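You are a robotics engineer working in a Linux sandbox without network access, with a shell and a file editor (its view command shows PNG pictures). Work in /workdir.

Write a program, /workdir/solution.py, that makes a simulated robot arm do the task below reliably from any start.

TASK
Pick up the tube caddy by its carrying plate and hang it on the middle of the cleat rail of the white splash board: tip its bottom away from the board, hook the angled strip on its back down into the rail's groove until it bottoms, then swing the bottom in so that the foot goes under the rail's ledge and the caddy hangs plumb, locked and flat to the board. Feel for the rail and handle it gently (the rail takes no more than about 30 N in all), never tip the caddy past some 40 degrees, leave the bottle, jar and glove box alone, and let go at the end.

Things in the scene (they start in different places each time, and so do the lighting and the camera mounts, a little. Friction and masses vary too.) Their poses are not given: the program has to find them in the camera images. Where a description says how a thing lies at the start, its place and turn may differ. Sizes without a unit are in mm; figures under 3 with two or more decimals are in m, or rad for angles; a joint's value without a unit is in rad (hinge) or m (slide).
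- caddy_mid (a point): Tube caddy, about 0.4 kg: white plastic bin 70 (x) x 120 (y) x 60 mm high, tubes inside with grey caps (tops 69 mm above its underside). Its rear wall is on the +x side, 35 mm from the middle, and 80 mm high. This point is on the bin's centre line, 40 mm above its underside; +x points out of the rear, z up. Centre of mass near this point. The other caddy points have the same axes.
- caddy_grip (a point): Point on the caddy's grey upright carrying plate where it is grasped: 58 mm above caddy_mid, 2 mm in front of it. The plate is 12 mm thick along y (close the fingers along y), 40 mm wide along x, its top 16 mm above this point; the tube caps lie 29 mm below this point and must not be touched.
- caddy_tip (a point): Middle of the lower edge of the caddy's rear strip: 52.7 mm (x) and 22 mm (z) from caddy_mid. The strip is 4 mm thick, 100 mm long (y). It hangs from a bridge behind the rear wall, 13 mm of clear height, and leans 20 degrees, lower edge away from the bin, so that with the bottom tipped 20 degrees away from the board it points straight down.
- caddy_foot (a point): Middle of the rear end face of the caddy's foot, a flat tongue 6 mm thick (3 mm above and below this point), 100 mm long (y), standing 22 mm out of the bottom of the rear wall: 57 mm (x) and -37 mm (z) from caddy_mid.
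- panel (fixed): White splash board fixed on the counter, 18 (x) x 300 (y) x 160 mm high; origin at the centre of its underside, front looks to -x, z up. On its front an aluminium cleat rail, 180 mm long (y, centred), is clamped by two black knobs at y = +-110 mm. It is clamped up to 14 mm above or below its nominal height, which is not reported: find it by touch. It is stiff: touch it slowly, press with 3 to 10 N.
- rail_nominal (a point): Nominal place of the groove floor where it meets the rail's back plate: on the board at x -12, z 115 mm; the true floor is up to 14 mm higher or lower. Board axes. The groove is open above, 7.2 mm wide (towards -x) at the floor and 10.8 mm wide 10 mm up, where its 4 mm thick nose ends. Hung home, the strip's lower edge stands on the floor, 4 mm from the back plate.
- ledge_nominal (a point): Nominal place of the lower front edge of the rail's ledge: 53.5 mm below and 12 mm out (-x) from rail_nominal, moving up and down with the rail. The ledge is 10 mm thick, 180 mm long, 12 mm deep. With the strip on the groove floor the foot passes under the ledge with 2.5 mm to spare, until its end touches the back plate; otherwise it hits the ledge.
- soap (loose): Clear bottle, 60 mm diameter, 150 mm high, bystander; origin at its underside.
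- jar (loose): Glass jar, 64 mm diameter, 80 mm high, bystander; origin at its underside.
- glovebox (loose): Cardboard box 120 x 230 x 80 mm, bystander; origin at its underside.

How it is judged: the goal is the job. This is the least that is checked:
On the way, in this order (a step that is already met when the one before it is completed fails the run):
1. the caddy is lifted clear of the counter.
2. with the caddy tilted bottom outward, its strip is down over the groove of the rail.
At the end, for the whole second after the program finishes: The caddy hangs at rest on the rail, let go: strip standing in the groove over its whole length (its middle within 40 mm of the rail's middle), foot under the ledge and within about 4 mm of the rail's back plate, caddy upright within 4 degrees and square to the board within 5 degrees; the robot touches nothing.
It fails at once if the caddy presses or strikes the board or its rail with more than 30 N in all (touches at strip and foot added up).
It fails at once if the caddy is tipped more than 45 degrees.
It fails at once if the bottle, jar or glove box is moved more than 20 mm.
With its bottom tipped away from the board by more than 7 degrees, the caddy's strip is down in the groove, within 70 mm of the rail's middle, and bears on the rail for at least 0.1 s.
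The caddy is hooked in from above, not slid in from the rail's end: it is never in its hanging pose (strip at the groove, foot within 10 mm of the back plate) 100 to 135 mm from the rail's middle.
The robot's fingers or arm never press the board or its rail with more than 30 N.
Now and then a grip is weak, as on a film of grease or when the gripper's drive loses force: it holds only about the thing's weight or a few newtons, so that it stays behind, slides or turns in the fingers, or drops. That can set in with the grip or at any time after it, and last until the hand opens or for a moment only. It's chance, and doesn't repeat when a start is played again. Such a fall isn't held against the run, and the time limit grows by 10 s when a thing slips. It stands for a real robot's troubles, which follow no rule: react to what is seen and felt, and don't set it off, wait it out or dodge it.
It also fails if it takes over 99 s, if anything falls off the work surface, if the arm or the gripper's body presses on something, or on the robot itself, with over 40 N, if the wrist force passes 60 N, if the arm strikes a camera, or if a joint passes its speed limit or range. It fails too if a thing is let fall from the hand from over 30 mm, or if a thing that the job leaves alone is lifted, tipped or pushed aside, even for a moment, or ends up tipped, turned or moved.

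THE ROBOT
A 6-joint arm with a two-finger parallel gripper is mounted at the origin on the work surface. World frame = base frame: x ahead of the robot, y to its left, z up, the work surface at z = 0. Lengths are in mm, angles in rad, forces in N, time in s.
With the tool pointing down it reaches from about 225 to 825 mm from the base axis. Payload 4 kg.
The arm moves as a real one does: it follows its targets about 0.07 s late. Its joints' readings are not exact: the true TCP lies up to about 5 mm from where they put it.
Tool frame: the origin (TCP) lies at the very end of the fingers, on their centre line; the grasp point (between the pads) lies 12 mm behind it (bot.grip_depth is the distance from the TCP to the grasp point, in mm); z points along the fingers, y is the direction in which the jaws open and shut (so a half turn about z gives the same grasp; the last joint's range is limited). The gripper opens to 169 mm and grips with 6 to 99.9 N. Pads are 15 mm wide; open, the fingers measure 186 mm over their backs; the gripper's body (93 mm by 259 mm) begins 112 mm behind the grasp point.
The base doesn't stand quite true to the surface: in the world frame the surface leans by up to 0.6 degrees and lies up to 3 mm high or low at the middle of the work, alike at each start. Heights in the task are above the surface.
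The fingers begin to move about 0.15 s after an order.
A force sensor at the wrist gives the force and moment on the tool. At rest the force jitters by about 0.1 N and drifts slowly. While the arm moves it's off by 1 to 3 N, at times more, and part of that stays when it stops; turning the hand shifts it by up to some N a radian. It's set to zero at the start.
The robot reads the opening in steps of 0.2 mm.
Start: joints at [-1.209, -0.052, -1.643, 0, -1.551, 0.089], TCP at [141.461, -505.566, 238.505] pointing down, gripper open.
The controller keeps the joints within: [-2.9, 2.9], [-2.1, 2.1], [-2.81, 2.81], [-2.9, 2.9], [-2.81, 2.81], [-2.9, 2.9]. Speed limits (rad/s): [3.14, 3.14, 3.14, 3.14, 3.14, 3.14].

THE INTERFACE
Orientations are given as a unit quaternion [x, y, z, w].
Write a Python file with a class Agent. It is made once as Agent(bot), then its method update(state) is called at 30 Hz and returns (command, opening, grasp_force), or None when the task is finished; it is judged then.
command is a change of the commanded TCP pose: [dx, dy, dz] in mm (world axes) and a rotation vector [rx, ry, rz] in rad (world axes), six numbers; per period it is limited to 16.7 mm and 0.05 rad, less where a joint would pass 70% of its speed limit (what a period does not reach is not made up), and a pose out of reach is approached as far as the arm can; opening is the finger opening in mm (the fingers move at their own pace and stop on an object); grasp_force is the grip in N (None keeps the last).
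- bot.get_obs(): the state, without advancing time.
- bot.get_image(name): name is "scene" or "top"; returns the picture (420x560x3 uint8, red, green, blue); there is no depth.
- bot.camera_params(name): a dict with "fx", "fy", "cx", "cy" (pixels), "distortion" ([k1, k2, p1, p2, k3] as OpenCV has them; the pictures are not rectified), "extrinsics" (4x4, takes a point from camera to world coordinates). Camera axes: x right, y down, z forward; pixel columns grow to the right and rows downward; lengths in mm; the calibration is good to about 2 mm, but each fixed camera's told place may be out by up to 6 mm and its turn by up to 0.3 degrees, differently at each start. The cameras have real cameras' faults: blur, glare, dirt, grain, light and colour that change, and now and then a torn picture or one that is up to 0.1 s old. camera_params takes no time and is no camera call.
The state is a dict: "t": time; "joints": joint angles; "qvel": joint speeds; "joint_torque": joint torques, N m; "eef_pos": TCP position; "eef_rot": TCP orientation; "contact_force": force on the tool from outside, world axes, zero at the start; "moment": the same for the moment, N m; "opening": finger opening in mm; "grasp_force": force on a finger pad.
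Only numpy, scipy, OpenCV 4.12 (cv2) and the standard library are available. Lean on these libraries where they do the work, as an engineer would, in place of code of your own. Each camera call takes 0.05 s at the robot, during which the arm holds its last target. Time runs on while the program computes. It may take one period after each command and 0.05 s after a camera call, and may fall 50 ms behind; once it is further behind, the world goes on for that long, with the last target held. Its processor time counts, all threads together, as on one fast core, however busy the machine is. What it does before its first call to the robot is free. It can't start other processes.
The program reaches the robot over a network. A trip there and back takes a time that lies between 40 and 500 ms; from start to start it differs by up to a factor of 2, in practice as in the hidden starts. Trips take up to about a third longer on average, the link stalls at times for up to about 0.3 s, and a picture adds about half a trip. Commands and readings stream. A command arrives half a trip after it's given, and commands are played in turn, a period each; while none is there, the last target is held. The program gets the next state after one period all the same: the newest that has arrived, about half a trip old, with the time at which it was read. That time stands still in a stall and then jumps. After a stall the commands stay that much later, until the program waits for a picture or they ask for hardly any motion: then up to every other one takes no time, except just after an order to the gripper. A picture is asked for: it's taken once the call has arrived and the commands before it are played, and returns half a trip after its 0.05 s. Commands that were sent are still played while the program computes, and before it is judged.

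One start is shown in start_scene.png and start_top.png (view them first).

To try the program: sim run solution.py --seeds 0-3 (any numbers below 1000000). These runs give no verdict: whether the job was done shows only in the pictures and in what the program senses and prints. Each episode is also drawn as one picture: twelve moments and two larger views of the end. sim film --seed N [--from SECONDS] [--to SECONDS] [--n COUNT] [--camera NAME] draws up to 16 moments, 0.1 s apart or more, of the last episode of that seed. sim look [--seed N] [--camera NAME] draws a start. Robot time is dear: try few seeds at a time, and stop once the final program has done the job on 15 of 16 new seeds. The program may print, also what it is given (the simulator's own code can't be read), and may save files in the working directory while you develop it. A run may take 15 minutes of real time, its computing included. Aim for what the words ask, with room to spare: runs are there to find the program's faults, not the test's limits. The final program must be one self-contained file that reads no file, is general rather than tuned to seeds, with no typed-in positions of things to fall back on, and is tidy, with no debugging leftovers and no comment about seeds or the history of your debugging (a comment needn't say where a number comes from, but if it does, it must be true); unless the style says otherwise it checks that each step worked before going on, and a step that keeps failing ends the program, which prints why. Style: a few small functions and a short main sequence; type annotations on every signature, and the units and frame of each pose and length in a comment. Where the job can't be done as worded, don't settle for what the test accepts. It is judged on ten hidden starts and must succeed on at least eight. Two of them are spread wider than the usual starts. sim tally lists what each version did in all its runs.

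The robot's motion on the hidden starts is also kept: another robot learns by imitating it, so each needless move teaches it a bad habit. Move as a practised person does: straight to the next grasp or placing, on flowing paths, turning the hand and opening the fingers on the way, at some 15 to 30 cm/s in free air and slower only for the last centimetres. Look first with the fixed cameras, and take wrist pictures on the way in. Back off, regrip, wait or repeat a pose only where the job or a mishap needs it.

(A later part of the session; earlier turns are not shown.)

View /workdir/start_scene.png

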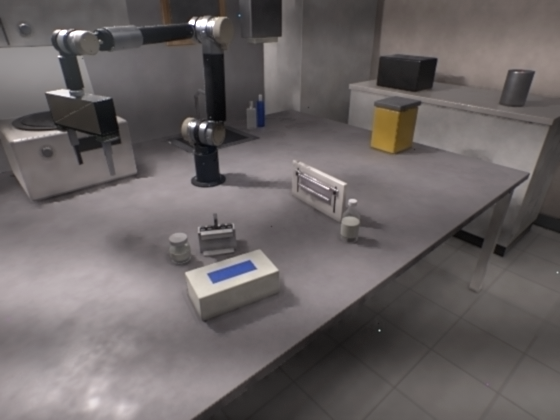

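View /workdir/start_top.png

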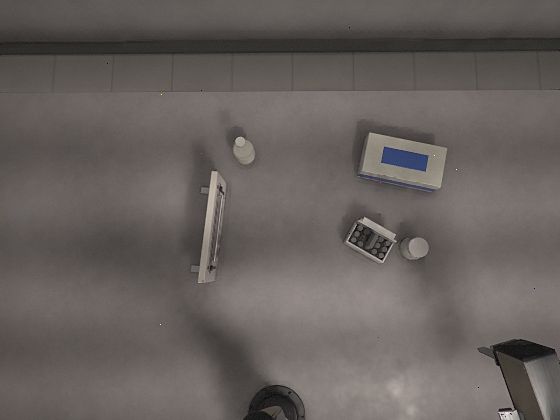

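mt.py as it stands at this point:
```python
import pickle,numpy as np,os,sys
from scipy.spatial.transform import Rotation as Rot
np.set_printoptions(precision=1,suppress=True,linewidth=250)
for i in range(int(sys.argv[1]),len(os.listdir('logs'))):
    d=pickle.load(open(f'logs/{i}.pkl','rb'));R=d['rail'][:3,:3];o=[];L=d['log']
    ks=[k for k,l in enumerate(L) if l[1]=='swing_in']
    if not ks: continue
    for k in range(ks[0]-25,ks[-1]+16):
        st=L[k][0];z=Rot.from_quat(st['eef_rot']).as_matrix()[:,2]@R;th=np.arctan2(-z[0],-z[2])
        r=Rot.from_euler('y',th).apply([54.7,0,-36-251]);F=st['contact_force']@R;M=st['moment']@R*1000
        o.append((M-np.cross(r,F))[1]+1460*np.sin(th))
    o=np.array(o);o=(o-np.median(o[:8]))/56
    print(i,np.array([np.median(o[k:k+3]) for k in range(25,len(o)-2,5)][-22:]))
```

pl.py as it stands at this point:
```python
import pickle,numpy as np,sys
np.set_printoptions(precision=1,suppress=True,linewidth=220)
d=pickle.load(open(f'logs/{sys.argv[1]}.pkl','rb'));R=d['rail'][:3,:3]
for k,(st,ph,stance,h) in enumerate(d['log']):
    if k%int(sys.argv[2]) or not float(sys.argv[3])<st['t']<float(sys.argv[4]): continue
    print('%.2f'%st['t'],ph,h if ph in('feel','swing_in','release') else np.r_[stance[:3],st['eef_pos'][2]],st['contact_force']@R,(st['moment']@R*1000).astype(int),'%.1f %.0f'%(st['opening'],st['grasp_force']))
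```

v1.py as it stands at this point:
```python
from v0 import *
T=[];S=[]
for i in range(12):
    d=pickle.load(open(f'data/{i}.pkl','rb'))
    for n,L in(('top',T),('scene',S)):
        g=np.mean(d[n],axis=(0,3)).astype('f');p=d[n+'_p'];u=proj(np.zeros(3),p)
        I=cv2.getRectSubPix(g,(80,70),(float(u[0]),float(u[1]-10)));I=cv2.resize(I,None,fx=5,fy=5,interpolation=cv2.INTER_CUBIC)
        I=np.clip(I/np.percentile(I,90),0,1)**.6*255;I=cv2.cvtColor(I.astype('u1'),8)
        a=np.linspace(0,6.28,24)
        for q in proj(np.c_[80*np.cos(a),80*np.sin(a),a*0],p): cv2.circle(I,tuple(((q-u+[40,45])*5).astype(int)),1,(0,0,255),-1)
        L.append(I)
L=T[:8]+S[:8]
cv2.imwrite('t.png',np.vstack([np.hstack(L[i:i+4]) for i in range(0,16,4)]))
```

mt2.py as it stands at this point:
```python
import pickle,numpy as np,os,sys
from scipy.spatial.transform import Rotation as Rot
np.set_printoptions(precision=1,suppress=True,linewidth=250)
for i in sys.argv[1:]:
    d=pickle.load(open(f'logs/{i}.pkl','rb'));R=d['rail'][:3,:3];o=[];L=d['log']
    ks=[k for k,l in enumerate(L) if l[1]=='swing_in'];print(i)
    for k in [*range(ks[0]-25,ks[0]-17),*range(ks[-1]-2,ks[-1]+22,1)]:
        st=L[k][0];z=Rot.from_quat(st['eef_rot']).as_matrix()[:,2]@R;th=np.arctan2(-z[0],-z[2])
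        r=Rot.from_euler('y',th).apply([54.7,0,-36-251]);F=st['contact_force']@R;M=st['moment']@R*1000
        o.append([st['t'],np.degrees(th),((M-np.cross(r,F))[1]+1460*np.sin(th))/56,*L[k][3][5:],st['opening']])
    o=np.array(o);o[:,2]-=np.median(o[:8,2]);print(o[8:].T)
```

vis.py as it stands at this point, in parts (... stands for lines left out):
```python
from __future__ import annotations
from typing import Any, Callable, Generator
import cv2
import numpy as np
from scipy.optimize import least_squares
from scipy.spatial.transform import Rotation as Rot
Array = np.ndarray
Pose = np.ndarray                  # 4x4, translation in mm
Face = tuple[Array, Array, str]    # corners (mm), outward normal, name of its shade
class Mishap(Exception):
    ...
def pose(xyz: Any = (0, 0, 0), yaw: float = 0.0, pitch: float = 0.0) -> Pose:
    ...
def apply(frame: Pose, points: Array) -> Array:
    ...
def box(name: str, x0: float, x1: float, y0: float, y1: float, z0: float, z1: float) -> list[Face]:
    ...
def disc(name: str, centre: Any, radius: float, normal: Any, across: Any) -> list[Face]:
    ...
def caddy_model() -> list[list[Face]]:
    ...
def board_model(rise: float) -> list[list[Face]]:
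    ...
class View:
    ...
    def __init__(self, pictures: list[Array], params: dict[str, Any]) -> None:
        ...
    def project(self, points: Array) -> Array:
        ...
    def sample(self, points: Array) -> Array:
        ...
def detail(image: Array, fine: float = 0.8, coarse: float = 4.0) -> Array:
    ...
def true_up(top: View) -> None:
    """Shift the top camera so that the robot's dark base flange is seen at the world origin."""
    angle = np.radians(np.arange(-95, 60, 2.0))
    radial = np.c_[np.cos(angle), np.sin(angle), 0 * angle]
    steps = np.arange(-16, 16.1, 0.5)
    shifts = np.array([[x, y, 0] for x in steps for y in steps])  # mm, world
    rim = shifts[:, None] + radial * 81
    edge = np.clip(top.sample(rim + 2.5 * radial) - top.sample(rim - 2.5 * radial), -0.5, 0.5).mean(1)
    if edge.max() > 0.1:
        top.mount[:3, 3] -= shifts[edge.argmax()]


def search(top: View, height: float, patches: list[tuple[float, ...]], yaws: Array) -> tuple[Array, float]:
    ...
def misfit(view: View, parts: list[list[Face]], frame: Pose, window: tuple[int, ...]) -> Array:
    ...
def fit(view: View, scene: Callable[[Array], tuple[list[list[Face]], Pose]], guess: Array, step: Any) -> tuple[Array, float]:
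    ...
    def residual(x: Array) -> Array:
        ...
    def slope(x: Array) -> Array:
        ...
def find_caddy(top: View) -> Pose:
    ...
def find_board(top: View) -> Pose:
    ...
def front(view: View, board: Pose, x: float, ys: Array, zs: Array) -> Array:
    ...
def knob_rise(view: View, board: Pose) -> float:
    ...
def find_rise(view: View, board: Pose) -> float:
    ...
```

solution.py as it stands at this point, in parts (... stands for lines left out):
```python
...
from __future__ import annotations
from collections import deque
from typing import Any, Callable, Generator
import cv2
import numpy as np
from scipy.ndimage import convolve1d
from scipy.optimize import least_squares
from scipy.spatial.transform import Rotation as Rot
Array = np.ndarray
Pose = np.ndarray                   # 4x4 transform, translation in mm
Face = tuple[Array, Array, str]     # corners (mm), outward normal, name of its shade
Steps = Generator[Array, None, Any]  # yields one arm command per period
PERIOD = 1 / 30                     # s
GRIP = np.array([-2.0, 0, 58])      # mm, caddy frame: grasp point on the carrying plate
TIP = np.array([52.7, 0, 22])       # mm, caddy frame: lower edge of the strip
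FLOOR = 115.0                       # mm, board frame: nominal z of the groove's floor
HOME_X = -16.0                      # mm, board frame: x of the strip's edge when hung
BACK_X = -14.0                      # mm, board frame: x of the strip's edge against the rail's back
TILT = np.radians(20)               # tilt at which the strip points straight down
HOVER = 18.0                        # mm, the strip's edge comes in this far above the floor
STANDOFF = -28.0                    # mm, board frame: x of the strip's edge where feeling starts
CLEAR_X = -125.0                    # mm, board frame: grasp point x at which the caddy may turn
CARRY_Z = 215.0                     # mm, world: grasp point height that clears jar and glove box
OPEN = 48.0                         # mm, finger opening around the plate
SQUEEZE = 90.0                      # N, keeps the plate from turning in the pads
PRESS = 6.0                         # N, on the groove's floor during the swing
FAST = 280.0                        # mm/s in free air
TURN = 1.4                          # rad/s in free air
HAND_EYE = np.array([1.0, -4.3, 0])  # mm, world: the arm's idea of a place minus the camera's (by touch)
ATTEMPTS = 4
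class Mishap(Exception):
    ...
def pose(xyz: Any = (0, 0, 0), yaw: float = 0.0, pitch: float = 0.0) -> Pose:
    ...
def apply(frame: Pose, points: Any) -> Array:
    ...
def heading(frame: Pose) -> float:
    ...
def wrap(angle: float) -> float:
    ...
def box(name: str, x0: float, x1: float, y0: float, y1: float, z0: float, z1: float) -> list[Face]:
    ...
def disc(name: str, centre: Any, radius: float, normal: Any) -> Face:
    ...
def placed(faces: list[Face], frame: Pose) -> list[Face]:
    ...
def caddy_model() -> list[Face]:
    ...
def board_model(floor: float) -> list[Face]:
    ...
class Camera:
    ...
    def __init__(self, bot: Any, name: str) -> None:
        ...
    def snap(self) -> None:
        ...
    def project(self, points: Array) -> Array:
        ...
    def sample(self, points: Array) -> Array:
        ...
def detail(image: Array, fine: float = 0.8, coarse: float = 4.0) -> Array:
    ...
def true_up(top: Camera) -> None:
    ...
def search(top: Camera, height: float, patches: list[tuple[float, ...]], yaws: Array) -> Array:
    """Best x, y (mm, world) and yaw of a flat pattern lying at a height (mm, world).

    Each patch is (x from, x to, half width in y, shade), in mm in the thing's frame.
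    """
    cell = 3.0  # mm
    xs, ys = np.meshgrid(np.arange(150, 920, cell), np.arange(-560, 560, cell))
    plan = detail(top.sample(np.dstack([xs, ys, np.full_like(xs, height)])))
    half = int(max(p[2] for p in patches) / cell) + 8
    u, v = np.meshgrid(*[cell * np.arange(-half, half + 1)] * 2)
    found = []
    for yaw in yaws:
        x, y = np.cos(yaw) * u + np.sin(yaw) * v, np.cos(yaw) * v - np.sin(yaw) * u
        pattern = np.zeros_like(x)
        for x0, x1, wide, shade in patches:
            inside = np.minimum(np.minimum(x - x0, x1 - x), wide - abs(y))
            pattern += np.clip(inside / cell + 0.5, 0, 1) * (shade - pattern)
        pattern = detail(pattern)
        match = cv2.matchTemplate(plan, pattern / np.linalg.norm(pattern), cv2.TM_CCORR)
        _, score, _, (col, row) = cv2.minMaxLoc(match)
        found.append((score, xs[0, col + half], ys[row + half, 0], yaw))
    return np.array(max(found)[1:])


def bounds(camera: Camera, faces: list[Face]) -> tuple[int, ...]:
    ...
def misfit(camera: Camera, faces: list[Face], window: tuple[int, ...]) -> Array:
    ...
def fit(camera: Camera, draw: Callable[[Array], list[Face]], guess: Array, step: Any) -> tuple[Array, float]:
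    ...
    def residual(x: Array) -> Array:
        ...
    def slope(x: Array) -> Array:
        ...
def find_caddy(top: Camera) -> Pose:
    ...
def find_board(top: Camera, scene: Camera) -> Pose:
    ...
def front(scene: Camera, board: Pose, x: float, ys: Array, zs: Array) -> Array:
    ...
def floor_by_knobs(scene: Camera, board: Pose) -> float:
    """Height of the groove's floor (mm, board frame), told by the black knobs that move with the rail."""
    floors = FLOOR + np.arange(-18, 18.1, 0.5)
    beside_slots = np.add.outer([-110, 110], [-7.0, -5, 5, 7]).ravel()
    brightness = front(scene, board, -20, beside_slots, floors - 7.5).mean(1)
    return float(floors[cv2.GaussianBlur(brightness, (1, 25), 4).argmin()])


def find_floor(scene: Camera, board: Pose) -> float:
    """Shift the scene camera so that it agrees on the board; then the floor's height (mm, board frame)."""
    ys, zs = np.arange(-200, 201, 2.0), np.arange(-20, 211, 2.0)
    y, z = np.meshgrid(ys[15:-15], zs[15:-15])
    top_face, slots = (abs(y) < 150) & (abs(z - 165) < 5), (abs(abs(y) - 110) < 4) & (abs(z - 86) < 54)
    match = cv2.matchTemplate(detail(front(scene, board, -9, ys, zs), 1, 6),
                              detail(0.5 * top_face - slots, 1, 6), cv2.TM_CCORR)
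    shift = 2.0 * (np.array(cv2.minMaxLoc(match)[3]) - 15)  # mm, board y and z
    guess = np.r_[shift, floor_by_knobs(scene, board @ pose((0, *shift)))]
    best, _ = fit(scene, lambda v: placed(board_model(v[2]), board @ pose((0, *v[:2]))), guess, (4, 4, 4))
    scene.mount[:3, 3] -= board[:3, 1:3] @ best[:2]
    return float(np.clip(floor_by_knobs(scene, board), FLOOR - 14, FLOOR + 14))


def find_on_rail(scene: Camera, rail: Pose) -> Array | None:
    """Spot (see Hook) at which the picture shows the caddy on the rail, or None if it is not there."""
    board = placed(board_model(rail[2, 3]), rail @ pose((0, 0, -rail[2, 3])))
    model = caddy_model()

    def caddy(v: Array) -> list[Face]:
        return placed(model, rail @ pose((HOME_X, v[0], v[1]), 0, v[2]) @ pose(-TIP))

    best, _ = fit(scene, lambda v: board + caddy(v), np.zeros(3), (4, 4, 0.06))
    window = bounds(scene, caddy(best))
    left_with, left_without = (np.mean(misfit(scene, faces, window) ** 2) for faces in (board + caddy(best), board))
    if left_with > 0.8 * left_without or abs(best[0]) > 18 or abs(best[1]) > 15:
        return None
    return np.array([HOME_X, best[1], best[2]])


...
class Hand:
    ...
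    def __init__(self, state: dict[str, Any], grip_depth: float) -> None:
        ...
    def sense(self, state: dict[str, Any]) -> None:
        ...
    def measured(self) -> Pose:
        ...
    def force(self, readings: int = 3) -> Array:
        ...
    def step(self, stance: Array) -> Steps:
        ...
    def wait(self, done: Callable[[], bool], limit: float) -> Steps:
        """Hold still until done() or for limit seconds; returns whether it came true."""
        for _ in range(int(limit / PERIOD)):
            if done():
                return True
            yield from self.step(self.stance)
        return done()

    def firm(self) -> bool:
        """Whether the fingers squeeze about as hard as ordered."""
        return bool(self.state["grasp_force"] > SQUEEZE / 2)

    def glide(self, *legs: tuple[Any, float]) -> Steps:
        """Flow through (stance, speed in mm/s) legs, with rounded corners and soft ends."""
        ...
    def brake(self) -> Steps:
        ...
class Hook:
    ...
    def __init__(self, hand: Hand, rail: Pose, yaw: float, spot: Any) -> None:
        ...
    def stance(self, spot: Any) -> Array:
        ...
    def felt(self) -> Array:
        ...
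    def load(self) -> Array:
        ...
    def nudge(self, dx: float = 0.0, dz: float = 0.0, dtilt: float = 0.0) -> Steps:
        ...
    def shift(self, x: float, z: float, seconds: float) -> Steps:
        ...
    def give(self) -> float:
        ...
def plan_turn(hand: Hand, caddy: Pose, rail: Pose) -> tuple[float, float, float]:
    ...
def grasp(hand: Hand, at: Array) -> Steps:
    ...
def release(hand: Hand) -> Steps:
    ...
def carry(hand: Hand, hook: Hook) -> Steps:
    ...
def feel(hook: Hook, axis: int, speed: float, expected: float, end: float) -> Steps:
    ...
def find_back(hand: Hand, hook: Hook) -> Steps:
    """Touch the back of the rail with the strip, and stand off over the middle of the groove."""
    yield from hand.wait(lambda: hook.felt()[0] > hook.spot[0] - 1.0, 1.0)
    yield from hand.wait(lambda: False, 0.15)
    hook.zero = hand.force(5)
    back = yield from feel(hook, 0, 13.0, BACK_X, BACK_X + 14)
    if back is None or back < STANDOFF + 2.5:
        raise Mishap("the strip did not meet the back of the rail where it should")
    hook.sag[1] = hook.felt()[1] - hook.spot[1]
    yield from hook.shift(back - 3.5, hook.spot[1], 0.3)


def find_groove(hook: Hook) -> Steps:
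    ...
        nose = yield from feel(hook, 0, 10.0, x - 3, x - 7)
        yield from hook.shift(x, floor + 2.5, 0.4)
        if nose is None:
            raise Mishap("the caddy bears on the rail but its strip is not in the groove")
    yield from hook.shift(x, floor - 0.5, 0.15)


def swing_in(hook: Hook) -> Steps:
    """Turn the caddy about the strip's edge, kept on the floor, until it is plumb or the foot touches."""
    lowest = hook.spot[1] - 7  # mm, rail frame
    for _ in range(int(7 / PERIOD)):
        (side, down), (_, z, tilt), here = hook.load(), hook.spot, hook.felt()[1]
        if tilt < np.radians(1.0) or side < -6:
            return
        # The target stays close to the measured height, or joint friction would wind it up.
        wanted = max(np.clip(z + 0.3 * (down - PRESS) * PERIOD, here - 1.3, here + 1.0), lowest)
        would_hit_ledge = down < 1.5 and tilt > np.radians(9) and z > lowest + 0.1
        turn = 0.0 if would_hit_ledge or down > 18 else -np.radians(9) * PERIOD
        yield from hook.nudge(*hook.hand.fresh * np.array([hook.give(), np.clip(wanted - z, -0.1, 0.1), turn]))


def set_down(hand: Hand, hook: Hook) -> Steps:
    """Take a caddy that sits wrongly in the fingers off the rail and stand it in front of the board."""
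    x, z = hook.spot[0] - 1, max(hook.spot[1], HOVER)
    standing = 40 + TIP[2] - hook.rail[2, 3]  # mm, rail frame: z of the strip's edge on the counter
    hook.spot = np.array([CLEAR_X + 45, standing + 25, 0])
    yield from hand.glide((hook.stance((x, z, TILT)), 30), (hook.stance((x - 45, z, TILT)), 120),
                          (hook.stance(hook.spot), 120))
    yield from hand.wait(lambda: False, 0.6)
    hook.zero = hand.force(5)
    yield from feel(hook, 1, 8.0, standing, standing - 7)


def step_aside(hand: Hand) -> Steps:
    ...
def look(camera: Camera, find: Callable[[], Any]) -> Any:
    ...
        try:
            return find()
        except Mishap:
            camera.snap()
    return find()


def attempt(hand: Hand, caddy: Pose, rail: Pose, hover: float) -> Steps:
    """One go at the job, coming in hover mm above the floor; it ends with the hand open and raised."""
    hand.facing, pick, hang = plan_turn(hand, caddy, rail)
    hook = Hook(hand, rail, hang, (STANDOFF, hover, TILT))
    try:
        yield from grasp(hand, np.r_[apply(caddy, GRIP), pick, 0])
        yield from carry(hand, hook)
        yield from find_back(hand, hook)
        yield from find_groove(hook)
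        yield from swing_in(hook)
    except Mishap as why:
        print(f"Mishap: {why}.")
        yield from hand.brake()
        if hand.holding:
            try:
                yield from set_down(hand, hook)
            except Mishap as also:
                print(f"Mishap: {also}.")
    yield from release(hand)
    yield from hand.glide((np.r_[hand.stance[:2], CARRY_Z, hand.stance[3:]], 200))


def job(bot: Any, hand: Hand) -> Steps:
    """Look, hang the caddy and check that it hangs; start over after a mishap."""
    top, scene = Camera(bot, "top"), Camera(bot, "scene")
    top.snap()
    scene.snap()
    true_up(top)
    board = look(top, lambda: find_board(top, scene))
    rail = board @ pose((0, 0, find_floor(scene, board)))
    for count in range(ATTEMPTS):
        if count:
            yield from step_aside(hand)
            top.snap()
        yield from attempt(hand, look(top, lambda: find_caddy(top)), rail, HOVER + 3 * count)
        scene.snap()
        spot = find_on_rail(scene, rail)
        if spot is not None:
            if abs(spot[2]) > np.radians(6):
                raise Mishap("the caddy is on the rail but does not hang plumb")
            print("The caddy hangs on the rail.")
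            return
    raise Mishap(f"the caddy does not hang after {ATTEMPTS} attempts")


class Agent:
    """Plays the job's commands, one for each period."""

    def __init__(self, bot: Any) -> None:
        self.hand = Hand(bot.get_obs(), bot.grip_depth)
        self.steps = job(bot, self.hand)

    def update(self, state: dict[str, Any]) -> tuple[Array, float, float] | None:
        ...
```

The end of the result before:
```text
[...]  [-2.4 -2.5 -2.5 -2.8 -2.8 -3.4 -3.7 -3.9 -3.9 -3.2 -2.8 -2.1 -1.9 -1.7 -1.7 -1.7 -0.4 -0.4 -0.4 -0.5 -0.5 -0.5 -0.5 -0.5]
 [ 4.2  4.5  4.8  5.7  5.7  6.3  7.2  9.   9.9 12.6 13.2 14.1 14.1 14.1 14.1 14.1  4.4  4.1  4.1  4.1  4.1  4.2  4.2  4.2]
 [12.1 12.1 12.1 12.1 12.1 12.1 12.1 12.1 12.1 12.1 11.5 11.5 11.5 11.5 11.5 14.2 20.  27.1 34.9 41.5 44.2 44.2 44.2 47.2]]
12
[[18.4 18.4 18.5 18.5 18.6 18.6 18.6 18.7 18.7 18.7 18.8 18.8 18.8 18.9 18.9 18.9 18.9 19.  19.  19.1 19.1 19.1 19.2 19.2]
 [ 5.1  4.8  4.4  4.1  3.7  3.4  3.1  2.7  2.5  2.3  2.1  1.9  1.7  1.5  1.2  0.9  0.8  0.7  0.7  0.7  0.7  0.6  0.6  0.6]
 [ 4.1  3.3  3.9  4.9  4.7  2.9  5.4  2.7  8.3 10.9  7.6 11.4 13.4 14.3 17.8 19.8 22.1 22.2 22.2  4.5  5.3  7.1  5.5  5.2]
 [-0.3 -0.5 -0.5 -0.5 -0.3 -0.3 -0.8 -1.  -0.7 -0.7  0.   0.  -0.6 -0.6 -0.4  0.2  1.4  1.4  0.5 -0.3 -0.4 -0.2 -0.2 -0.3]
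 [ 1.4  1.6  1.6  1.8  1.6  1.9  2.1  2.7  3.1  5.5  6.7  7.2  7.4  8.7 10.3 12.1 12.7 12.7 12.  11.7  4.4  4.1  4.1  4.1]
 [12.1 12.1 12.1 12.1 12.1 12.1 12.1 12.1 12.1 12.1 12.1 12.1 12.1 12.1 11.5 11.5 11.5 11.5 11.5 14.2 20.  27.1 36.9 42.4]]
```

```bash
cd /workdir; python3 - <<'E'
s=open('solution.py').read()
def rep(a,b,n=1):
    global s
    assert s.count(a)==n,a
    s=s.replace(a,b)
def between(a,b,new):
    global s
    i=s.index(a);j=s.index(b);s=s[:i]+new+s[j:]
between("def swing_in(","def set_down",'''def swing_in(hook: Hook) -> Steps:
    """Turn the caddy about the strip's edge, kept on the floor, until the foot is well under the ledge.

    The caddy's weight closes the last degrees: forcing them would wedge strip and foot against each
    other. A hand that sinks tells that the caddy has turned in the fingers, so it stops sooner.
    """
    level, lowest = max(hook.spot[1] - 0.5, -3.0), hook.spot[1] - 7  # mm, rail frame
    for _ in range(int(7 / PERIOD)):
        (side, down), (_, z, tilt), here = hook.load(), hook.spot, hook.felt()[1]
        turned = np.clip((level - here) / 45, 0, np.radians(6))
        if tilt < SETTLE + turned or side < -7:
            return
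        # The target stays close to the measured height, or joint friction would wind it up.
        wanted = max(np.clip(z + 0.3 * (down - PRESS) * PERIOD, here - 1.3, here + 1.0), lowest)
        would_hit_ledge = down < 1.5 and tilt > np.radians(9) and z > lowest + 0.1
        turn = 0.0 if would_hit_ledge or down > 18 else -np.radians(9) * PERIOD
        yield from hook.nudge(*hook.hand.fresh * np.array([hook.give(), np.clip(wanted - z, -0.1, 0.1), turn]))
    print("The swing stalled; the caddy's weight has to finish it.")


''')
rep("HOVER = ","SETTLE = np.radians(4)              # tilt at which the caddy is left to settle against the rail\nHOVER = ")
rep('''    def firm(self)''','''    def pause(self, seconds: float) -> Steps:
        """Hold still."""
        yield from self.wait(lambda: False, seconds)

    def firm(self)''')
rep("hand.wait(lambda: False, ","hand.pause(",2)
rep("np.arange(150, 920, cell), np.arange(-560, 560, cell)","np.arange(150, 940, cell), np.arange(-560, 680, cell)")
between("def attempt(","class Agent",'''def attempt(hand: Hand, caddy: Pose, rail: Pose, hover: float) -> Steps:
    """One go at the job, coming in hover mm above the floor; returns whether it went without mishap."""
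    hand.facing, pick, hang = plan_turn(hand, caddy, rail)
    hook = Hook(hand, rail, hang, (STANDOFF, hover, TILT))
    try:
        yield from grasp(hand, np.r_[apply(caddy, GRIP), pick, 0])
        yield from carry(hand, hook)
        yield from find_back(hand, hook)
        yield from find_groove(hook)
        yield from swing_in(hook)
        return True
    except Mishap as why:
        print(f"Mishap: {why}.")
    yield from hand.brake()
    if hand.holding:
        try:
            yield from set_down(hand, hook)
        except Mishap as why:
            print(f"Mishap: {why}.")
    return False


def job(bot: Any, hand: Hand) -> Steps:
    """Look, hang the caddy and check that it hangs; start over after a mishap."""
    top, scene = Camera(bot, "top"), Camera(bot, "scene")
    top.snap()
    scene.snap()
    true_up(top)
    board = look(top, lambda: find_board(top, scene))
    rail = board @ pose((0, 0, find_floor(scene, board)))
    for count in range(ATTEMPTS):
        if count:
            yield from step_aside(hand)
            top.snap()
        hooked = yield from attempt(hand, look(top, lambda: find_caddy(top)), rail, HOVER + 3 * count)
        yield from release(hand)
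        yield from hand.glide((np.r_[hand.stance[:2], CARRY_Z, hand.stance[3:]], 200))
        scene.snap()
        tilt = tilt_on_rail(scene, rail)
        if tilt is not None and abs(tilt) < np.radians(6):
            print("The caddy hangs on the rail.")
            return
        if hooked or tilt is not None:
            raise Mishap("the caddy was let go at the rail but is not seen hanging plumb")
    raise Mishap(f"the caddy does not hang after {ATTEMPTS} attempts")


''')
rep('''def find_on_rail(scene: Camera, rail: Pose) -> Array | None:
    """Spot (see Hook) at which the picture shows the caddy on the rail, or None if it is not there."""''','''def tilt_on_rail(scene: Camera, rail: Pose) -> float | None:
    """Tilt of the caddy seen on the rail (world pose of the rail frame), or None if it is not there."""''')
rep("return np.array([HOME_X, best[1], best[2]])","return float(best[2])")
open('solution.py','w').write(s)
w=open('wrap.txt').read().replace('find_on_rail','tilt_on_rail').replace("r*[1,1,57.3]","round(r*57.3,1)")
open('wrap.txt','w').write(w)
E
cat > rb.py <<'E'
import pickle,os,solution as S
from solution import *
np.set_printoptions(precision=1,suppress=True,linewidth=200)
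class Bot:
    def __init__(s,d,f): s.d=d;s.f=f
    def camera_params(s,n): return s.d[n+'_p']
    def get_image(s,n): return s.f(s.d[n][1])
rng=np.random.default_rng(0)
def bad(I): return np.clip(cv2.GaussianBlur(I,(0,0),1.1)*.5+rng.normal(0,5,I.shape),0,255).astype('u1')
def hot(I): return np.clip(I*1.5,0,255).astype('u1')
_fit=S.fit;E=[]
def fit2(*a):
    r=_fit(*a);E.append(round(r[1],2));return r
S.fit=fit2
for i in range(16):
    d=pickle.load(open(f'data/{i}.pkl','rb'));o=[]
    for f in(lambda I:I,bad,hot):
        b=Bot(d,f);t,s=Camera(b,'top'),Camera(b,'scene');t.snap();s.snap();true_up(t);E.clear()
        try:
            B=find_board(t,s);z=find_floor(s,B);C=find_caddy(t);v=np.r_[B[:2,3],np.degrees(heading(B)),z,C[:2,3],np.degrees(heading(C))]
            if not o: v0=v;o.append(f'{v} {E}')
            else: o.append(f'{v-v0} {E}')
        except Mishap as e: o.append(f'{e} {E}')
    print(i,*o,sep=' | ')
# arm geometry
from scipy.optimize import least_squares
Q=[];P=[];Z=[]
for i in range(10):
    for st,*_ in pickle.load(open(f'logs/{i}.pkl','rb'))['log'][::20]: Q.append(st['joints']);P.append(st['eef_pos']);Z.append(Rot.from_quat(st['eef_rot']).as_matrix()[:,2])
Q,P,Z=map(np.array,(Q,P,Z))
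def f(v):
    W=P-v[0]*Z;r=W[:,0]*np.cos(Q[:,0])+W[:,1]*np.sin(Q[:,0]);a=Q[:,1];b=a-Q[:,2]
    return np.r_[r-v[1]*np.sin(a)-v[2]*np.sin(b),W[:,2]-v[3]-v[1]*np.cos(a)-v[2]*np.cos(b)]
r=least_squares(f,[400,400,500,200]);print(r.x,abs(r.fun).max())
E
OMP_NUM_THREADS=1 python3 rb.py
```

```text
0 | [ 588.7  230.3   83.3  126.5  579.6 -105.3   57.6] [0.64, 0.46, 0.74] | [ 1.1  1.2  0.1  1.   1.2 -0.  -0.1] [0.75, 0.43, 0.75] | [-0.3 -1.6 -0.1  2.5  0.   0.1  0. ] [0.52, 0.41, 0.71]
1 | [ 653.3  245.4  113.2  110.5  498.7 -147.5  -30.2] [0.83, 0.53, 0.72] | [-0.1 -0.6 -0.   1.5 -0.4 -0.2 -0.3] [0.84, 0.45, 0.82] | [ 0.2  0.4  0.   0.5  0.2  0.  -0.3] [0.73, 0.47, 0.69]
2 | [ 515.2  237.7   86.2  119.5  602.1 -200.3 -126.4] [0.69, 0.52, 0.69] | [ 0.9  0.6  0.   1.   2.   1.  -0.1] [0.76, 0.42, 0.73] | [ 0.   0.  -0.1  1.5 -0.1  0.  -0.2] [0.68, 0.44, 0.69]
3 | [557.7 156.3 101.4 105.5 490.1 -61.6 -55.4] [0.7, 0.46, 0.72] | [ 1.  -1.2  0.1  0.   0.7 -0.2 -0.3] [0.72, 0.37, 0.77] | [-17.9  -7.1  -0.1   0.5  -0.6  -0.1  -0.1] [0.45, 0.45, 0.68]
4 | [510.1 207.5  85.4 121.  486.1  -3.9  72. ] [0.72, 0.56, 0.78] | [-1.   0.1  0.  -2.5 -1.7 -0.8 -0.4] [0.76, 0.53, 0.79] | [ 0.  -0.   0.   0.5  0.  -0.   0. ] [0.72, 0.55, 0.79]
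5 | [613.7 107.7  92.  104.  525.6 -57.9 -16.8] [0.85, 0.39, 0.7] | [ 0.5  0.5  0.  -3.  -0.3  0.8 -0.3] [0.87, 0.3, 0.77] | [-0.1  0.2  0.   0.5  0.3 -0.  -0. ] [0.74, 0.37, 0.66]
6 | [632.8 109.1  95.2 129.  577.5 -98.6 -35. ] [0.78, 0.58, 0.76] | [ 0.4 -1.2 -0.1  0.  -0.5 -0.5  0.2] [0.81, 0.54, 0.79] | [-0.8 -0.1  0.   0.  -0.5  0.  -0. ] [0.78, 0.56, 0.76]
7 | [ 540.4  339.4   90.4  111.   436.3 -303.7   99.9] [0.67, 0.68, 0.66] | [ 1.  -1.1  0.  -3.5  1.7 -1.3  0.1] [0.68, 0.58, 0.67] | [-0.6  0.  -0.   0.  -0.6  0.1  0.1] [0.66, 0.68, 0.66]
8 | [ 503.8  217.   107.9  126.5  435.1 -253.1  -54.8] [0.76, 0.68, 0.7] | [ 0.2  0.3  0.  -2.5 -0.1  0.3  0.4] [0.78, 0.6, 0.72] | [ 0.   0.  -0.  -2.5  0.  -0.1 -0.3] [0.76, 0.68, 0.69]
9 | [584.7 289.1 107.6 122.5 650.8  -2.2 155.4] [0.56, 0.41, 0.69] | [-0.2  2.1 -0.1  0.5  1.2 -0.1  0.2] [0.67, 0.36, 0.68] | [-2.8 -5.4  0.   6.5 -0.5  0.1 -0.3] [0.54, 0.42, 0.69]
10 | [ 526.1  207.    87.5  118.   568.  -117.3   29.2] [0.75, 0.64, 0.71] | [-0.2 -1.6  0.  -1.5 -1.1 -0.9  0.2] [0.77, 0.58, 0.76] | [-1.  -7.   0.2  2.   0.1  0.1  0.1] [0.52, 0.54, 0.69]
11 | [ 599.2  117.1   84.1  108.5  581.8 -240.5 -138. ] [0.81, 0.56, 0.78] | [-0.7 -0.3  0.   0.5 -0.2 -0.6 -0.6] [0.84, 0.48, 0.8] | [-7.  -1.3 -0.2 -1.  -7.3 -1.4 -0.8] [0.58, 0.55, 0.75]
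12 | [ 590.5  276.5   88.7  111.5  556.2 -142.6   14. ] [0.8, 0.75, 0.67] | [-0.1  0.3 -0.1 -8.  -0.7 -1.  -0.2] [0.86, 0.74, 0.7] | [-0.6  0.2  0.  -6.  -0.2  0.   0. ] [0.78, 0.79, 0.64]
13 | [457.1 259.5  91.4 104.5 564.  -60.4 -61.2] [0.62, 0.49, 0.77] | [-0.  -0.4  0.1 -2.  -0.2  0.1  0. ] [0.69, 0.41, 0.77] | [-0.5 -0.  -0.1  3.  -0.5 -0.   0.1] [0.66, 0.41, 0.77]
14 | [484.  283.8 110.3 118.5 491.  -57.1 -71.7] [0.78, 0.85, 0.76] | [ 0.4  0.3 -0.  -5.   0.8  0.5  0.2] [0.82, 0.82, 0.75] | [ 0.4  1.  -0.   0.   0.7  1.  -0.1] [0.79, 0.86, 0.74]
15 | [ 524.4  251.3   84.5  118.   591.2  -44.5 -157.1] [0.82, 0.76, 0.58] | [ 0.1  0.1 -0.  -3.5  1.6 -0.4 -0.8] [0.87, 0.74, 0.56] | [-0.   0.3  0.1 -0.5 -0.2 -0.1  0.2] [0.79, 0.76, 0.59]
[411.1 414.3 546.3 255.1] 9.15107802409166
```

```bash
cd /workdir; cat > rb2.py <<'E'
exec(open('rb.py').read().split("_fit=S.fit")[0])
_fit=S.fit;E=[]
def fit2(c,dr,g,st):
    r=_fit(c,dr,g,st);E.append((g,r[0],round(r[1],3)))
    if c.name=='scene':
        for dz in(-6,6):
            q=_fit(c,dr,g+[0,dz,-dz],st);E.append((q[0],round(q[1],3)))
    return r
S.fit=fit2
for i in (12,14,15,9,7):
    d=pickle.load(open(f'data/{i}.pkl','rb'))
    for f in(lambda I:I,bad,hot):
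        b=Bot(d,f);t,s=Camera(Bot(d,lambda I:I),'top'),Camera(b,'scene');t.snap();s.snap();true_up(t);B=find_board(t,s);E.clear();z=find_floor(s,B);print(i,z,*E)
E
OMP_NUM_THREADS=1 python3 rb2.py | sed 's/array//g'
```

```text
12 111.5 (([ -8. ,  -4. , 113.5]), ([ -9.6,  -1.7, 109. ]), 0.751) (([ -9.7,  -1.5, 108.5]), 0.753) (([-10. ,   6.6, 100.5]), 0.789)
12 104.0 (([ -8.,  -4., 113.]), ([-10.2,   5.9, 100.9]), 0.741) (([-10.2,   4.6, 102.3]), 0.737) (([-10.3,   6.6, 100.1]), 0.747)
12 105.5 (([ -8. ,  -2. , 111.5]), ([-10.1,   4.4, 102.6]), 0.795) (([-10.1,   4.5, 102.4]), 0.797) (([-10.1,   4.8, 102.1]), 0.791)
14 118.5 (([  0.,   6., 121.]), ([ -0.7,   8.3, 116.4]), 0.846) (([ -0.8,   8.3, 116.4]), 0.847) (([ -0.9,  12.5, 112.3]), 0.844)
14 111.5 (([  0. ,   6. , 121.5]), ([ -1.2,  16.1, 109.2]), 0.831) (([ -1.2,  14.1, 111.2]), 0.823) (([ -1.3,  17.3, 108.1]), 0.832)
14 118.0 (([  0.,   6., 121.]), ([ -0.8,   8.9, 115.8]), 0.858) (([ -0.8,   9. , 115.7]), 0.859) (([ -0.9,  12.7, 112.3]), 0.855)
15 118.0 (([ -4.,   4., 120.]), ([ -4.8,   6.1, 114.3]), 0.758) (([ -4.9,   6.1, 114.3]), 0.759) (([ -5.1,   9.7, 110.9]), 0.754)
15 115.0 (([ -4.,   4., 121.]), ([ -5.1,  10. , 110.5]), 0.736) (([ -5.1,   9.9, 110.6]), 0.734) (([ -5.1,  12.3, 108.2]), 0.741)
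15 118.0 (([ -4.,   4., 120.]), ([ -4.9,   6.2, 114.2]), 0.764) (([ -4.9,   6.1, 114.3]), 0.765) (([ -5.1,   9.7, 110.8]), 0.762)
9 122.5 (([  0.,   8., 123.]), ([ -0.3,   8.3, 121. ]), 0.415) (([ -0.7,  -3.9, 134.6]), 0.43) (([ -0.3,   8.6, 120.4]), 0.413)
9 124.0 (([  0.,   8., 123.]), ([ -1. ,   7.4, 123.8]), 0.363) (([ -1.1,  -5.1, 137.8]), 0.425) (([ -1. ,   7.6, 125.4]), 0.359)
9 129.0 (([  0.,   8., 123.]), ([ -0.5,  -1.1, 129.3]), 0.429) (([ -0.6,  -1.6, 130. ]), 0.431) (([ -0.5,   1.1, 127.1]), 0.421)
7 111.0 (([ -4.,   6., 111.]), ([ -4. ,   5.8, 111.1]), 0.677) (([ -4. ,   5.8, 111. ]), 0.677) (([ -4. ,   5.8, 111. ]), 0.677)
7 113.0 (([ -4.,   6., 112.]), ([ -3.8,   5. , 112.9]), 0.574) (([ -3.8,   4.8, 113. ]), 0.572) (([ -3.8,   4.9, 113.1]), 0.575)
7 111.0 (([ -4.,   6., 111.]), ([ -4. ,   5.8, 111.1]), 0.677) (([ -4. ,   5.7, 111.1]), 0.677) (([ -4. ,   5.8, 111.1]), 0.677)
```

```bash
cd /workdir; cat > rb3.py <<'E'
exec(open('rb.py').read().split("_fit=S.fit")[0])
T=np.array([124.4,113,119.8,105.6,118.5,104.1,129.3,112.1,131.7,123.9,120.2,106.1,112.6,106.1,118,117.7])
def new(scene,board,W):
    ys,zs=np.arange(-150,151,1.0),np.arange(-10,186,1.0)
    I=front(scene,board,-9,ys,zs)
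    dark=np.clip(np.minimum(np.roll(I,9,1),np.roll(I,-9,1))-I,0,None)
    dark=np.sqrt(dark+.01)
    y,z=np.meshgrid(ys[25:-25],zs[25:-25])
    along=(abs(z-87)<53)*1.0-W*(abs(abs(z-87)-63)<10)+ (W-1)*(abs(abs(z-87)-43)<10)
    m=cv2.matchTemplate(np.float32(dark),np.float32((abs(abs(y)-110)<3)*along),cv2.TM_CCORR)
    sh=np.array(cv2.minMaxLoc(m)[3])-25.
    return floor_by_knobs(scene,board@pose((0,*sh)))
R=[]
for i in range(16):
    d=pickle.load(open(f'data/{i}.pkl','rb'));t=Camera(Bot(d,lambda I:I),'top');t.snap();true_up(t);r=[];B=None
    for f in(lambda I:I,bad,hot):
        s=Camera(Bot(d,f),'scene');s.snap()
        if B is None:B=find_board(t,s)
        r.append([new(s,B,1),new(s,B,2),new(s,B,3),find_floor(s,B)])
    R.append(r)
R=np.array(R)-T[:,None,None]
for k in range(4): print(k,R[:,:,k].mean(),R[:,:,k].std());print(R[:,:,k].T)
E
OMP_NUM_THREADS=1 python3 rb3.py
```

```text
0 -0.8812499999999988 4.151087018781947
[[  2.6   0.    0.7  -1.6   3.   -0.1   3.7  -1.1  -4.2  -0.9  -1.2   1.4  -0.1  -1.1   1.    1.3]
 [ -1.4  -7.    6.7  -8.6 -21.5  -2.6  -5.3  -3.1  -5.2  -3.4  -0.2   1.4  -2.1  -3.6   0.5   3.3]
 [  2.6   0.    1.7  -1.6   3.   -0.1   3.7  -1.1  -4.2  -0.9  -0.2   1.4  -0.1  -0.1   1.    1.3]]
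1 -0.5687499999999988 2.944143639640112
[[ 2.6  0.   0.7 -0.6  2.  -0.1  3.7 -2.1 -6.2 -2.9 -1.7  1.4  0.9 -1.1  0.   1.3]
 [-0.4 -7.   7.7 -0.1 -7.5 -0.6 -5.3 -3.1 -5.2 -4.9 -1.2  1.4 -1.1 -2.6  0.5  3.3]
 [ 2.6  0.   0.7 -0.6  2.  -0.1  3.7 -2.1 -5.2 -2.9 -0.7  1.4  0.9 -0.1  0.   1.3]]
2 -0.8291666666666654 2.903801985711529
[[ 2.6  0.   0.7 -0.6  1.  -0.1 -1.3 -2.1 -6.2 -2.9 -1.7  1.4  0.9 -0.1  0.   1.3]
 [-0.4 -7.   7.7 -0.1 -7.5 -0.6 -5.3 -3.1 -6.2 -4.9 -1.2  1.4 -1.1 -2.6  0.5  4.8]
 [ 2.6  0.   0.7 -0.6  1.  -0.1 -1.3 -2.1 -6.2 -2.9 -1.7  1.4  0.9 -0.1  0.   1.3]]
3 -1.0791666666666655 3.0514312443325466
[[ 2.1 -2.5 -0.3 -0.1  2.5 -0.1 -0.3 -1.1 -5.2 -1.4 -2.2  2.4 -1.1 -1.6  0.5  0.3]
 [ 2.1 -5.  -1.3 -1.1  0.  -0.6 -0.3 -5.1 -8.2 -2.4 -3.2  1.9 -8.1 -3.1 -6.  -2.7]
 [ 4.6 -2.   0.7  0.4  3.   0.9 -0.3 -1.1 -7.7  5.1 -0.2  1.4 -7.1  1.4  0.   0.3]]
```

```bash
cd /workdir; python3 - <<'E'
s=open('solution.py').read()
def rep(a,b,n=1):
    global s
    assert s.count(a)==n,a
    s=s.replace(a,b)
def between(a,b,new):
    global s
    i=s.index(a);j=s.index(b);s=s[:i]+new+s[j:]
between("def find_floor(","def tilt_on_rail",'''def shift_by_slots(scene: Camera, board: Pose) -> Array:
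    """How far off (mm, board y and z) the picture shows the board, told by its two dark slots."""
    reach = 25  # mm
    ys, zs = np.arange(-150, 151.0), np.arange(-10, 186.0)
    seen = front(scene, board, -9, ys, zs)
    darkness = np.sqrt(np.maximum(np.minimum(np.roll(seen, 9, 1), np.roll(seen, -9, 1)) - seen, 0) + 0.01)
    y, z = np.meshgrid(ys[reach:-reach], zs[reach:-reach])
    past_end = abs(z - 87) - 53  # mm
    pattern = (abs(abs(y) - 110) < 3) * np.select([past_end < -20, past_end < 0, past_end < 20], [1, 2, -2])
    match = cv2.matchTemplate(np.float32(darkness), np.float32(pattern), cv2.TM_CCORR)
    return np.array(cv2.minMaxLoc(match)[3], float) - reach


def find_floor(scene: Camera, board: Pose) -> float:
    """Shift the scene camera so that it agrees on the board; then the floor's height (mm, board frame)."""
    shift = shift_by_slots(scene, board)
    guess = np.r_[shift, floor_by_knobs(scene, board @ pose((0, *shift)))]
    best, _ = fit(scene, lambda v: placed(board_model(v[2]), board @ pose((0, *v[:2]))), guess, (4, 4, 4))
    scene.mount[:3, 3] -= board[:3, 1:3] @ (shift + best[:2]) / 2
    return floor_by_knobs(scene, board)


''')
rep("np.arange(-18, 18.1, 0.5)","np.arange(-16, 16.1, 0.5)")
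rep("floors - 7.5","floors - 8")
rep("HOVER + 3 * count","HOVER + 5 * count")
open('solution.py','w').write(s)
E
OMP_NUM_THREADS=1 python3 rb3.py | tail -4
mk(){ cat solution.py wrap.txt > $1; cat >> $1 <<E
def fault(s,st,r):
    h=LOG['hook'];ph=LOG['ph'];F=LOG.setdefault('F',{})
    if 't' not in F and ($2): F['t']=st['t'];print('inject',st['t'])
    if 't' in F and r[1]>20: F['over']=1
    return (r[0],r[1],6.) if 't' in F and 'over' not in F and st['t']<F['t']+$3 else r
E
}
mk f1.py "ph=='carry' and s.hand.stance[4]>.1" 99
mk f2.py "ph=='swing_in'" 0.8
cat solution.py wrap.txt > f3.py; echo "_ff=find_floor
def find_floor(*a): return _ff(*a)-11" >> f3.py
for k in 1 2 3; do sim run f$k.py --seeds $((19+k))-$((19+k)); done; python3 mt.py 14
```

```text
3 -0.37083333333333207 2.596227899387021
[[ 3.1 -1.5  0.7  0.4  3.   0.4  1.7 -1.1 -5.2 -1.9 -1.7  2.4 -0.6 -0.6  0.5  0.8]
 [ 1.6 -4.5  3.7 -0.1 -3.  -0.1 -2.8 -4.6 -5.7 -2.9 -0.7  1.4 -4.6 -2.1 -2.5  0.3]
 [ 6.6 -0.5  1.2  0.4  2.5  0.4  1.7 -1.1 -6.2  2.6 -0.7  1.9 -2.6  0.9  0.5  0.8]]
seed 20: ran (36.16 s, 0.57 s of it while the program computed)
  peaks (forces smoothed over 0.04 s; joint_speed as a share of its limit): {'wrist_N': 8.28, 'joint_speed': 0.23}
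  printed:
    inject 6.0583
    Mishap: the grip weakened on the way.
    The caddy hangs on the rail.
    grasp@4.7 feel1@12.9=-44.8 set_down@12.9 release@13.3 SEEN None step_aside@16.9 grasp@20.5 carry@22.3 feel0@24.9=-13.4 feel1@30.8=-1.5 swing@32.7 felt[-17.2  -1.5] tilt3.8 load[-0.2  8.6] release@33.2 SEEN -0.5
    peak side -7.3 0.3 down 11.4 rail [475.  304.5 114. ] facing -1.0 q6 2.20
    log 14
seed 20 drawn, picture: /workdir/pics/film_33_20.png
1 run
seed 21: ran (20.06 s, 0.28 s of it while the program computed)
  peaks (forces smoothed over 0.04 s; joint_speed as a share of its limit): {'wrist_N': 7.12, 'joint_speed': 0.26}
  printed:
    inject 14.175
    The caddy hangs on the rail.
    grasp@4.2 carry@7.2 feel0@9.6=-14.5 feel1@14.0=0.5 swing@16.9 felt[-19.3  -3.3] tilt7.4 load[-1.3  5.3] release@17.4 SEEN 0.2
    peak side -5.9 0.6 down 7.4 rail [628.3 238.6 121. ] facing -1.0 q6 2.18
    log 15
seed 21 drawn, picture: /workdir/pics/film_34_21.png
1 run
seed 22: ran (37.72 s, 0.53 s of it while the program computed)
  peaks (forces smoothed over 0.04 s; joint_speed as a share of its limit): {'wrist_N': 11.66, 'joint_speed': 0.25}
  printed:
    Mishap: the strip did not meet the back of the rail where it should.
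    Stopped: the caddy was let go at the rail but is not seen hanging plumb.
    grasp@5.0 carry@7.2 feel0@8.6=-28.4 feel1@15.0=-41.1 set_down@15.0 release@15.4 SEEN None step_aside@18.8 grasp@22.3 carry@24.1 feel0@26.5=-12.4 feel1@29.6=8.8 feel0@30.7=-17.2 swing@34.5 felt[-16.3   8.2] tilt3.8 load[-0.1 11.1] release@35.0 SEEN 7.0
    peak side -7.4 5.7 down 11.5 rail [602.6 195.8 105.5] facing -1.0 q6 1.89
    log 16
seed 22 drawn, picture: /workdir/pics/film_35_22.png
1 run
14 [-0.4 -0.1  2.2 -0.9  1.   2.  -0.5  3.2  1.4  0.4  1.   2.3  1.4 -0.9]
15 [-1.1 -1.2  1.8  0.9  1.2 -0.6  0.6 -0.   0.7  0.6  0.5  0.7  0.5  3.  -1.  -0.8  0.1  1.8  1.1  4.9]
16 [-0.6  0.  -0.5 -1.8 -0.5 -1.5 -2.4 -1.7 -1.3 -0.5 -0.9  0.4  0.8  0.6  1.8  0.9  2.8  2.3  1.1  2.8 -0.   6.9]
```

View /workdir/pics/film_35_22.png

```bash
cd /workdir; cat > h2.py <<'E'
import pickle,sys,os
from solution import *
for i in map(int,sys.argv[1:]):
    d=pickle.load(open(f'logs/{i}.pkl','rb'));c=Camera.__new__(Camera);_,c.grey,c.mount,c.params=d['imgs'][-1]
    print(i,[(dz,None if (r:=tilt_on_rail(c,d['rail']@pose((0,0,dz)))) is None else round(r*57.3,1)) for dz in(-4,0,4,8,12)])
E
OMP_NUM_THREADS=1 python3 h2.py 16 15 14 10 12; python3 pl.py 16 4 7 9.5
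```

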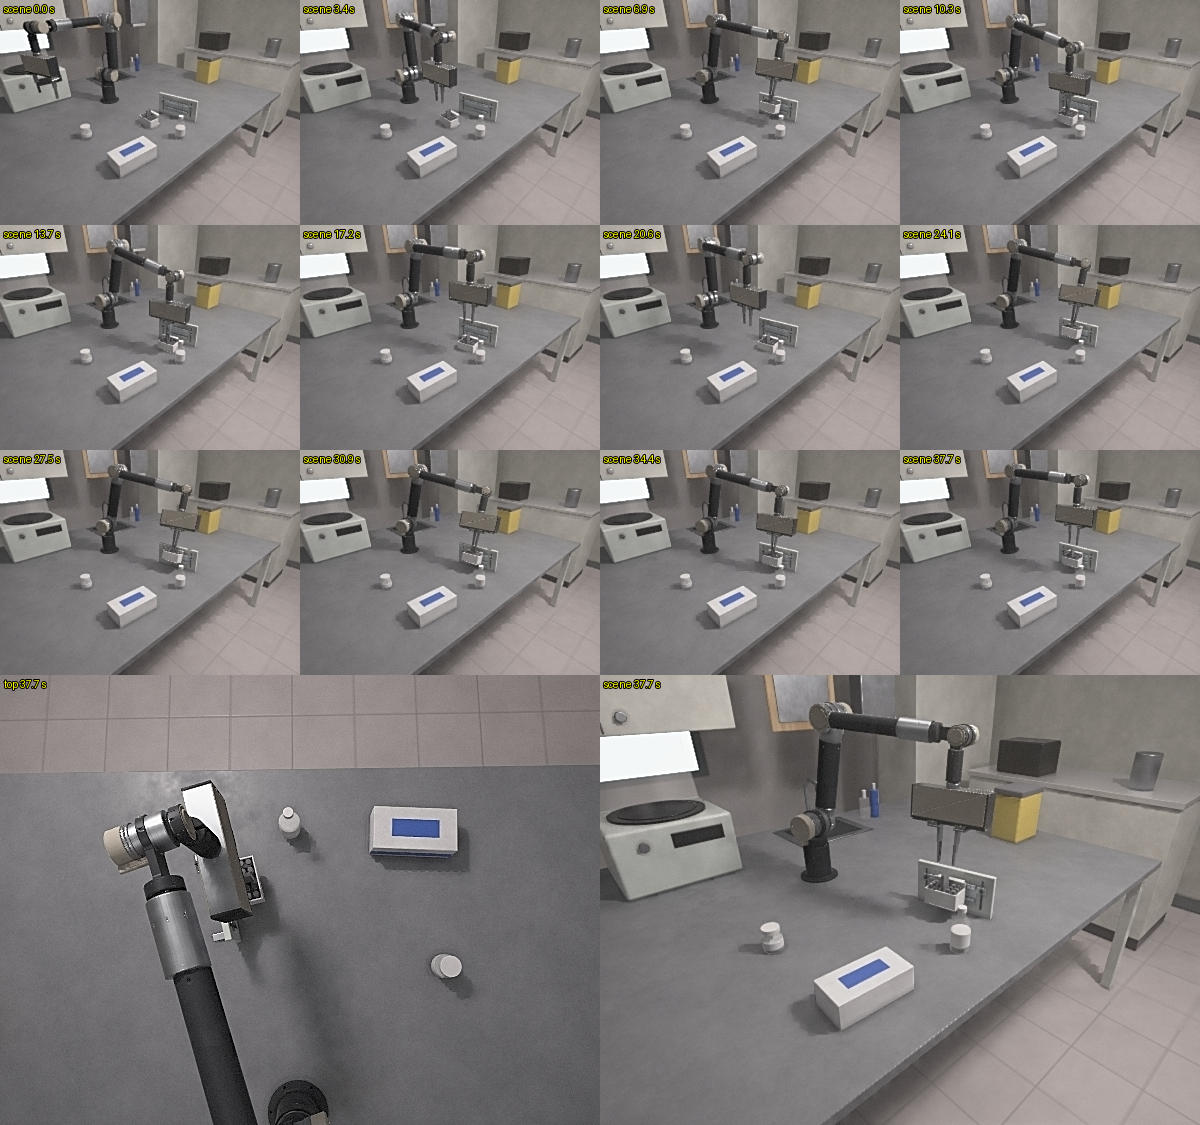

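```text
16 [(-4, 7.2), (0, 7.0), (4, 0.5), (8, 1.0), (12, 0.9)]
15 [(-4, 1.0), (0, 0.2), (4, 1.0), (8, 0.7), (12, -9.7)]
14 [(-4, -6.1), (0, -0.5), (4, -0.9), (8, -0.3), (12, -0.5)]
10 [(-4, -5.8), (0, -2.8), (4, -2.4), (8, -2.6), (12, -2.8)]
12 [(-4, -1.6), (0, -1.1), (4, -1.1), (8, -1.0), (12, -1.0)]
7.08 carry [618.4 130.5 176.  171.7] [ 0.4  0.3 -6.2] [   -3 -1179   -23] 11.5 90
7.22 carry [618.4 130.6 176.  167.9] [ 0.5  0.5 -5.5] [   -9 -1154   -10] 11.5 90
7.25 carry [618.4 130.6 176.  167.6] [ 0.5 -0.2 -5.1] [  -52 -1155     4] 11.5 90
7.47 carry [618.4 130.6 176.  166.7] [-0.2  0.2 -5.1] [   -3 -1035     1] 11.5 90
7.61 carry [618.4 130.6 176.  166.5] [-0.3  0.3 -4.9] [  -16 -1038     3] 11.5 90
7.75 carry [618.4 130.6 176.  166.5] [-0.3  0.1 -5.1] [  -26 -1032    -3] 11.5 90
7.88 carry [618.4 130.6 176.  166.5] [-1.8 -0.2 -4.8] [-113 -544   58] 11.5 90
8.01 carry [618.4 130.6 176.  166.6] [-2.6 -0.2 -4.7] [-135 -329   58] 11.5 90
8.14 feel [-27.6  18.   20.  -28.9  19.3  -0.2  -0.1] [-3.2 -0.2 -4.8] [-176 -120   71] 11.5 90
8.28 feel [-25.8  18.   20.  -28.9  19.3  -0.9   0.2] [-3.8 -0.6 -4.5] [-215   73   82] 11.5 90
8.39 feel [-24.1  18.   20.  -28.8  19.3  -1.5   0.3] [-4.8 -0.5 -4.3] [-237  302   80] 11.5 90
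8.54 feel [-22.4  18.   20.  -28.5  19.5  -3.9  -0. ] [-7.9 -0.5 -4.8] [-285 1112  120] 11.5 90
8.68 set_down [617.  136.3 176.  167.3] [-9.  -0.9 -5.3] [-294 1540  127] 11.5 90
8.82 set_down [617.4 134.9 176.  167.5] [-9.6 -0.7 -6.4] [-296 1616  135] 11.5 90
8.94 set_down [618.9 128.6 176.  167.6] [-9.7 -0.6 -6.2] [-310 1612  135] 11.5 90
9.08 set_down [621.8 116.7 176.  167.6] [-9.3 -0.6 -5.7] [-329 1579  135] 11.5 90
9.20 set_down [625.1 102.9 174.9 166.5] [-2.4  0.3 -4.9] [  71 -260   -6] 11.5 90
9.34 set_down [628.   91.2 169.4 166.2] [ 1.4 -0.3 -4.9] [  -84 -1349    21] 11.5 90
9.48 set_down [630.   82.6 158.1 165.9] [-0.  -0.8 -4.4] [   25 -1036   -16] 11.5 90
```

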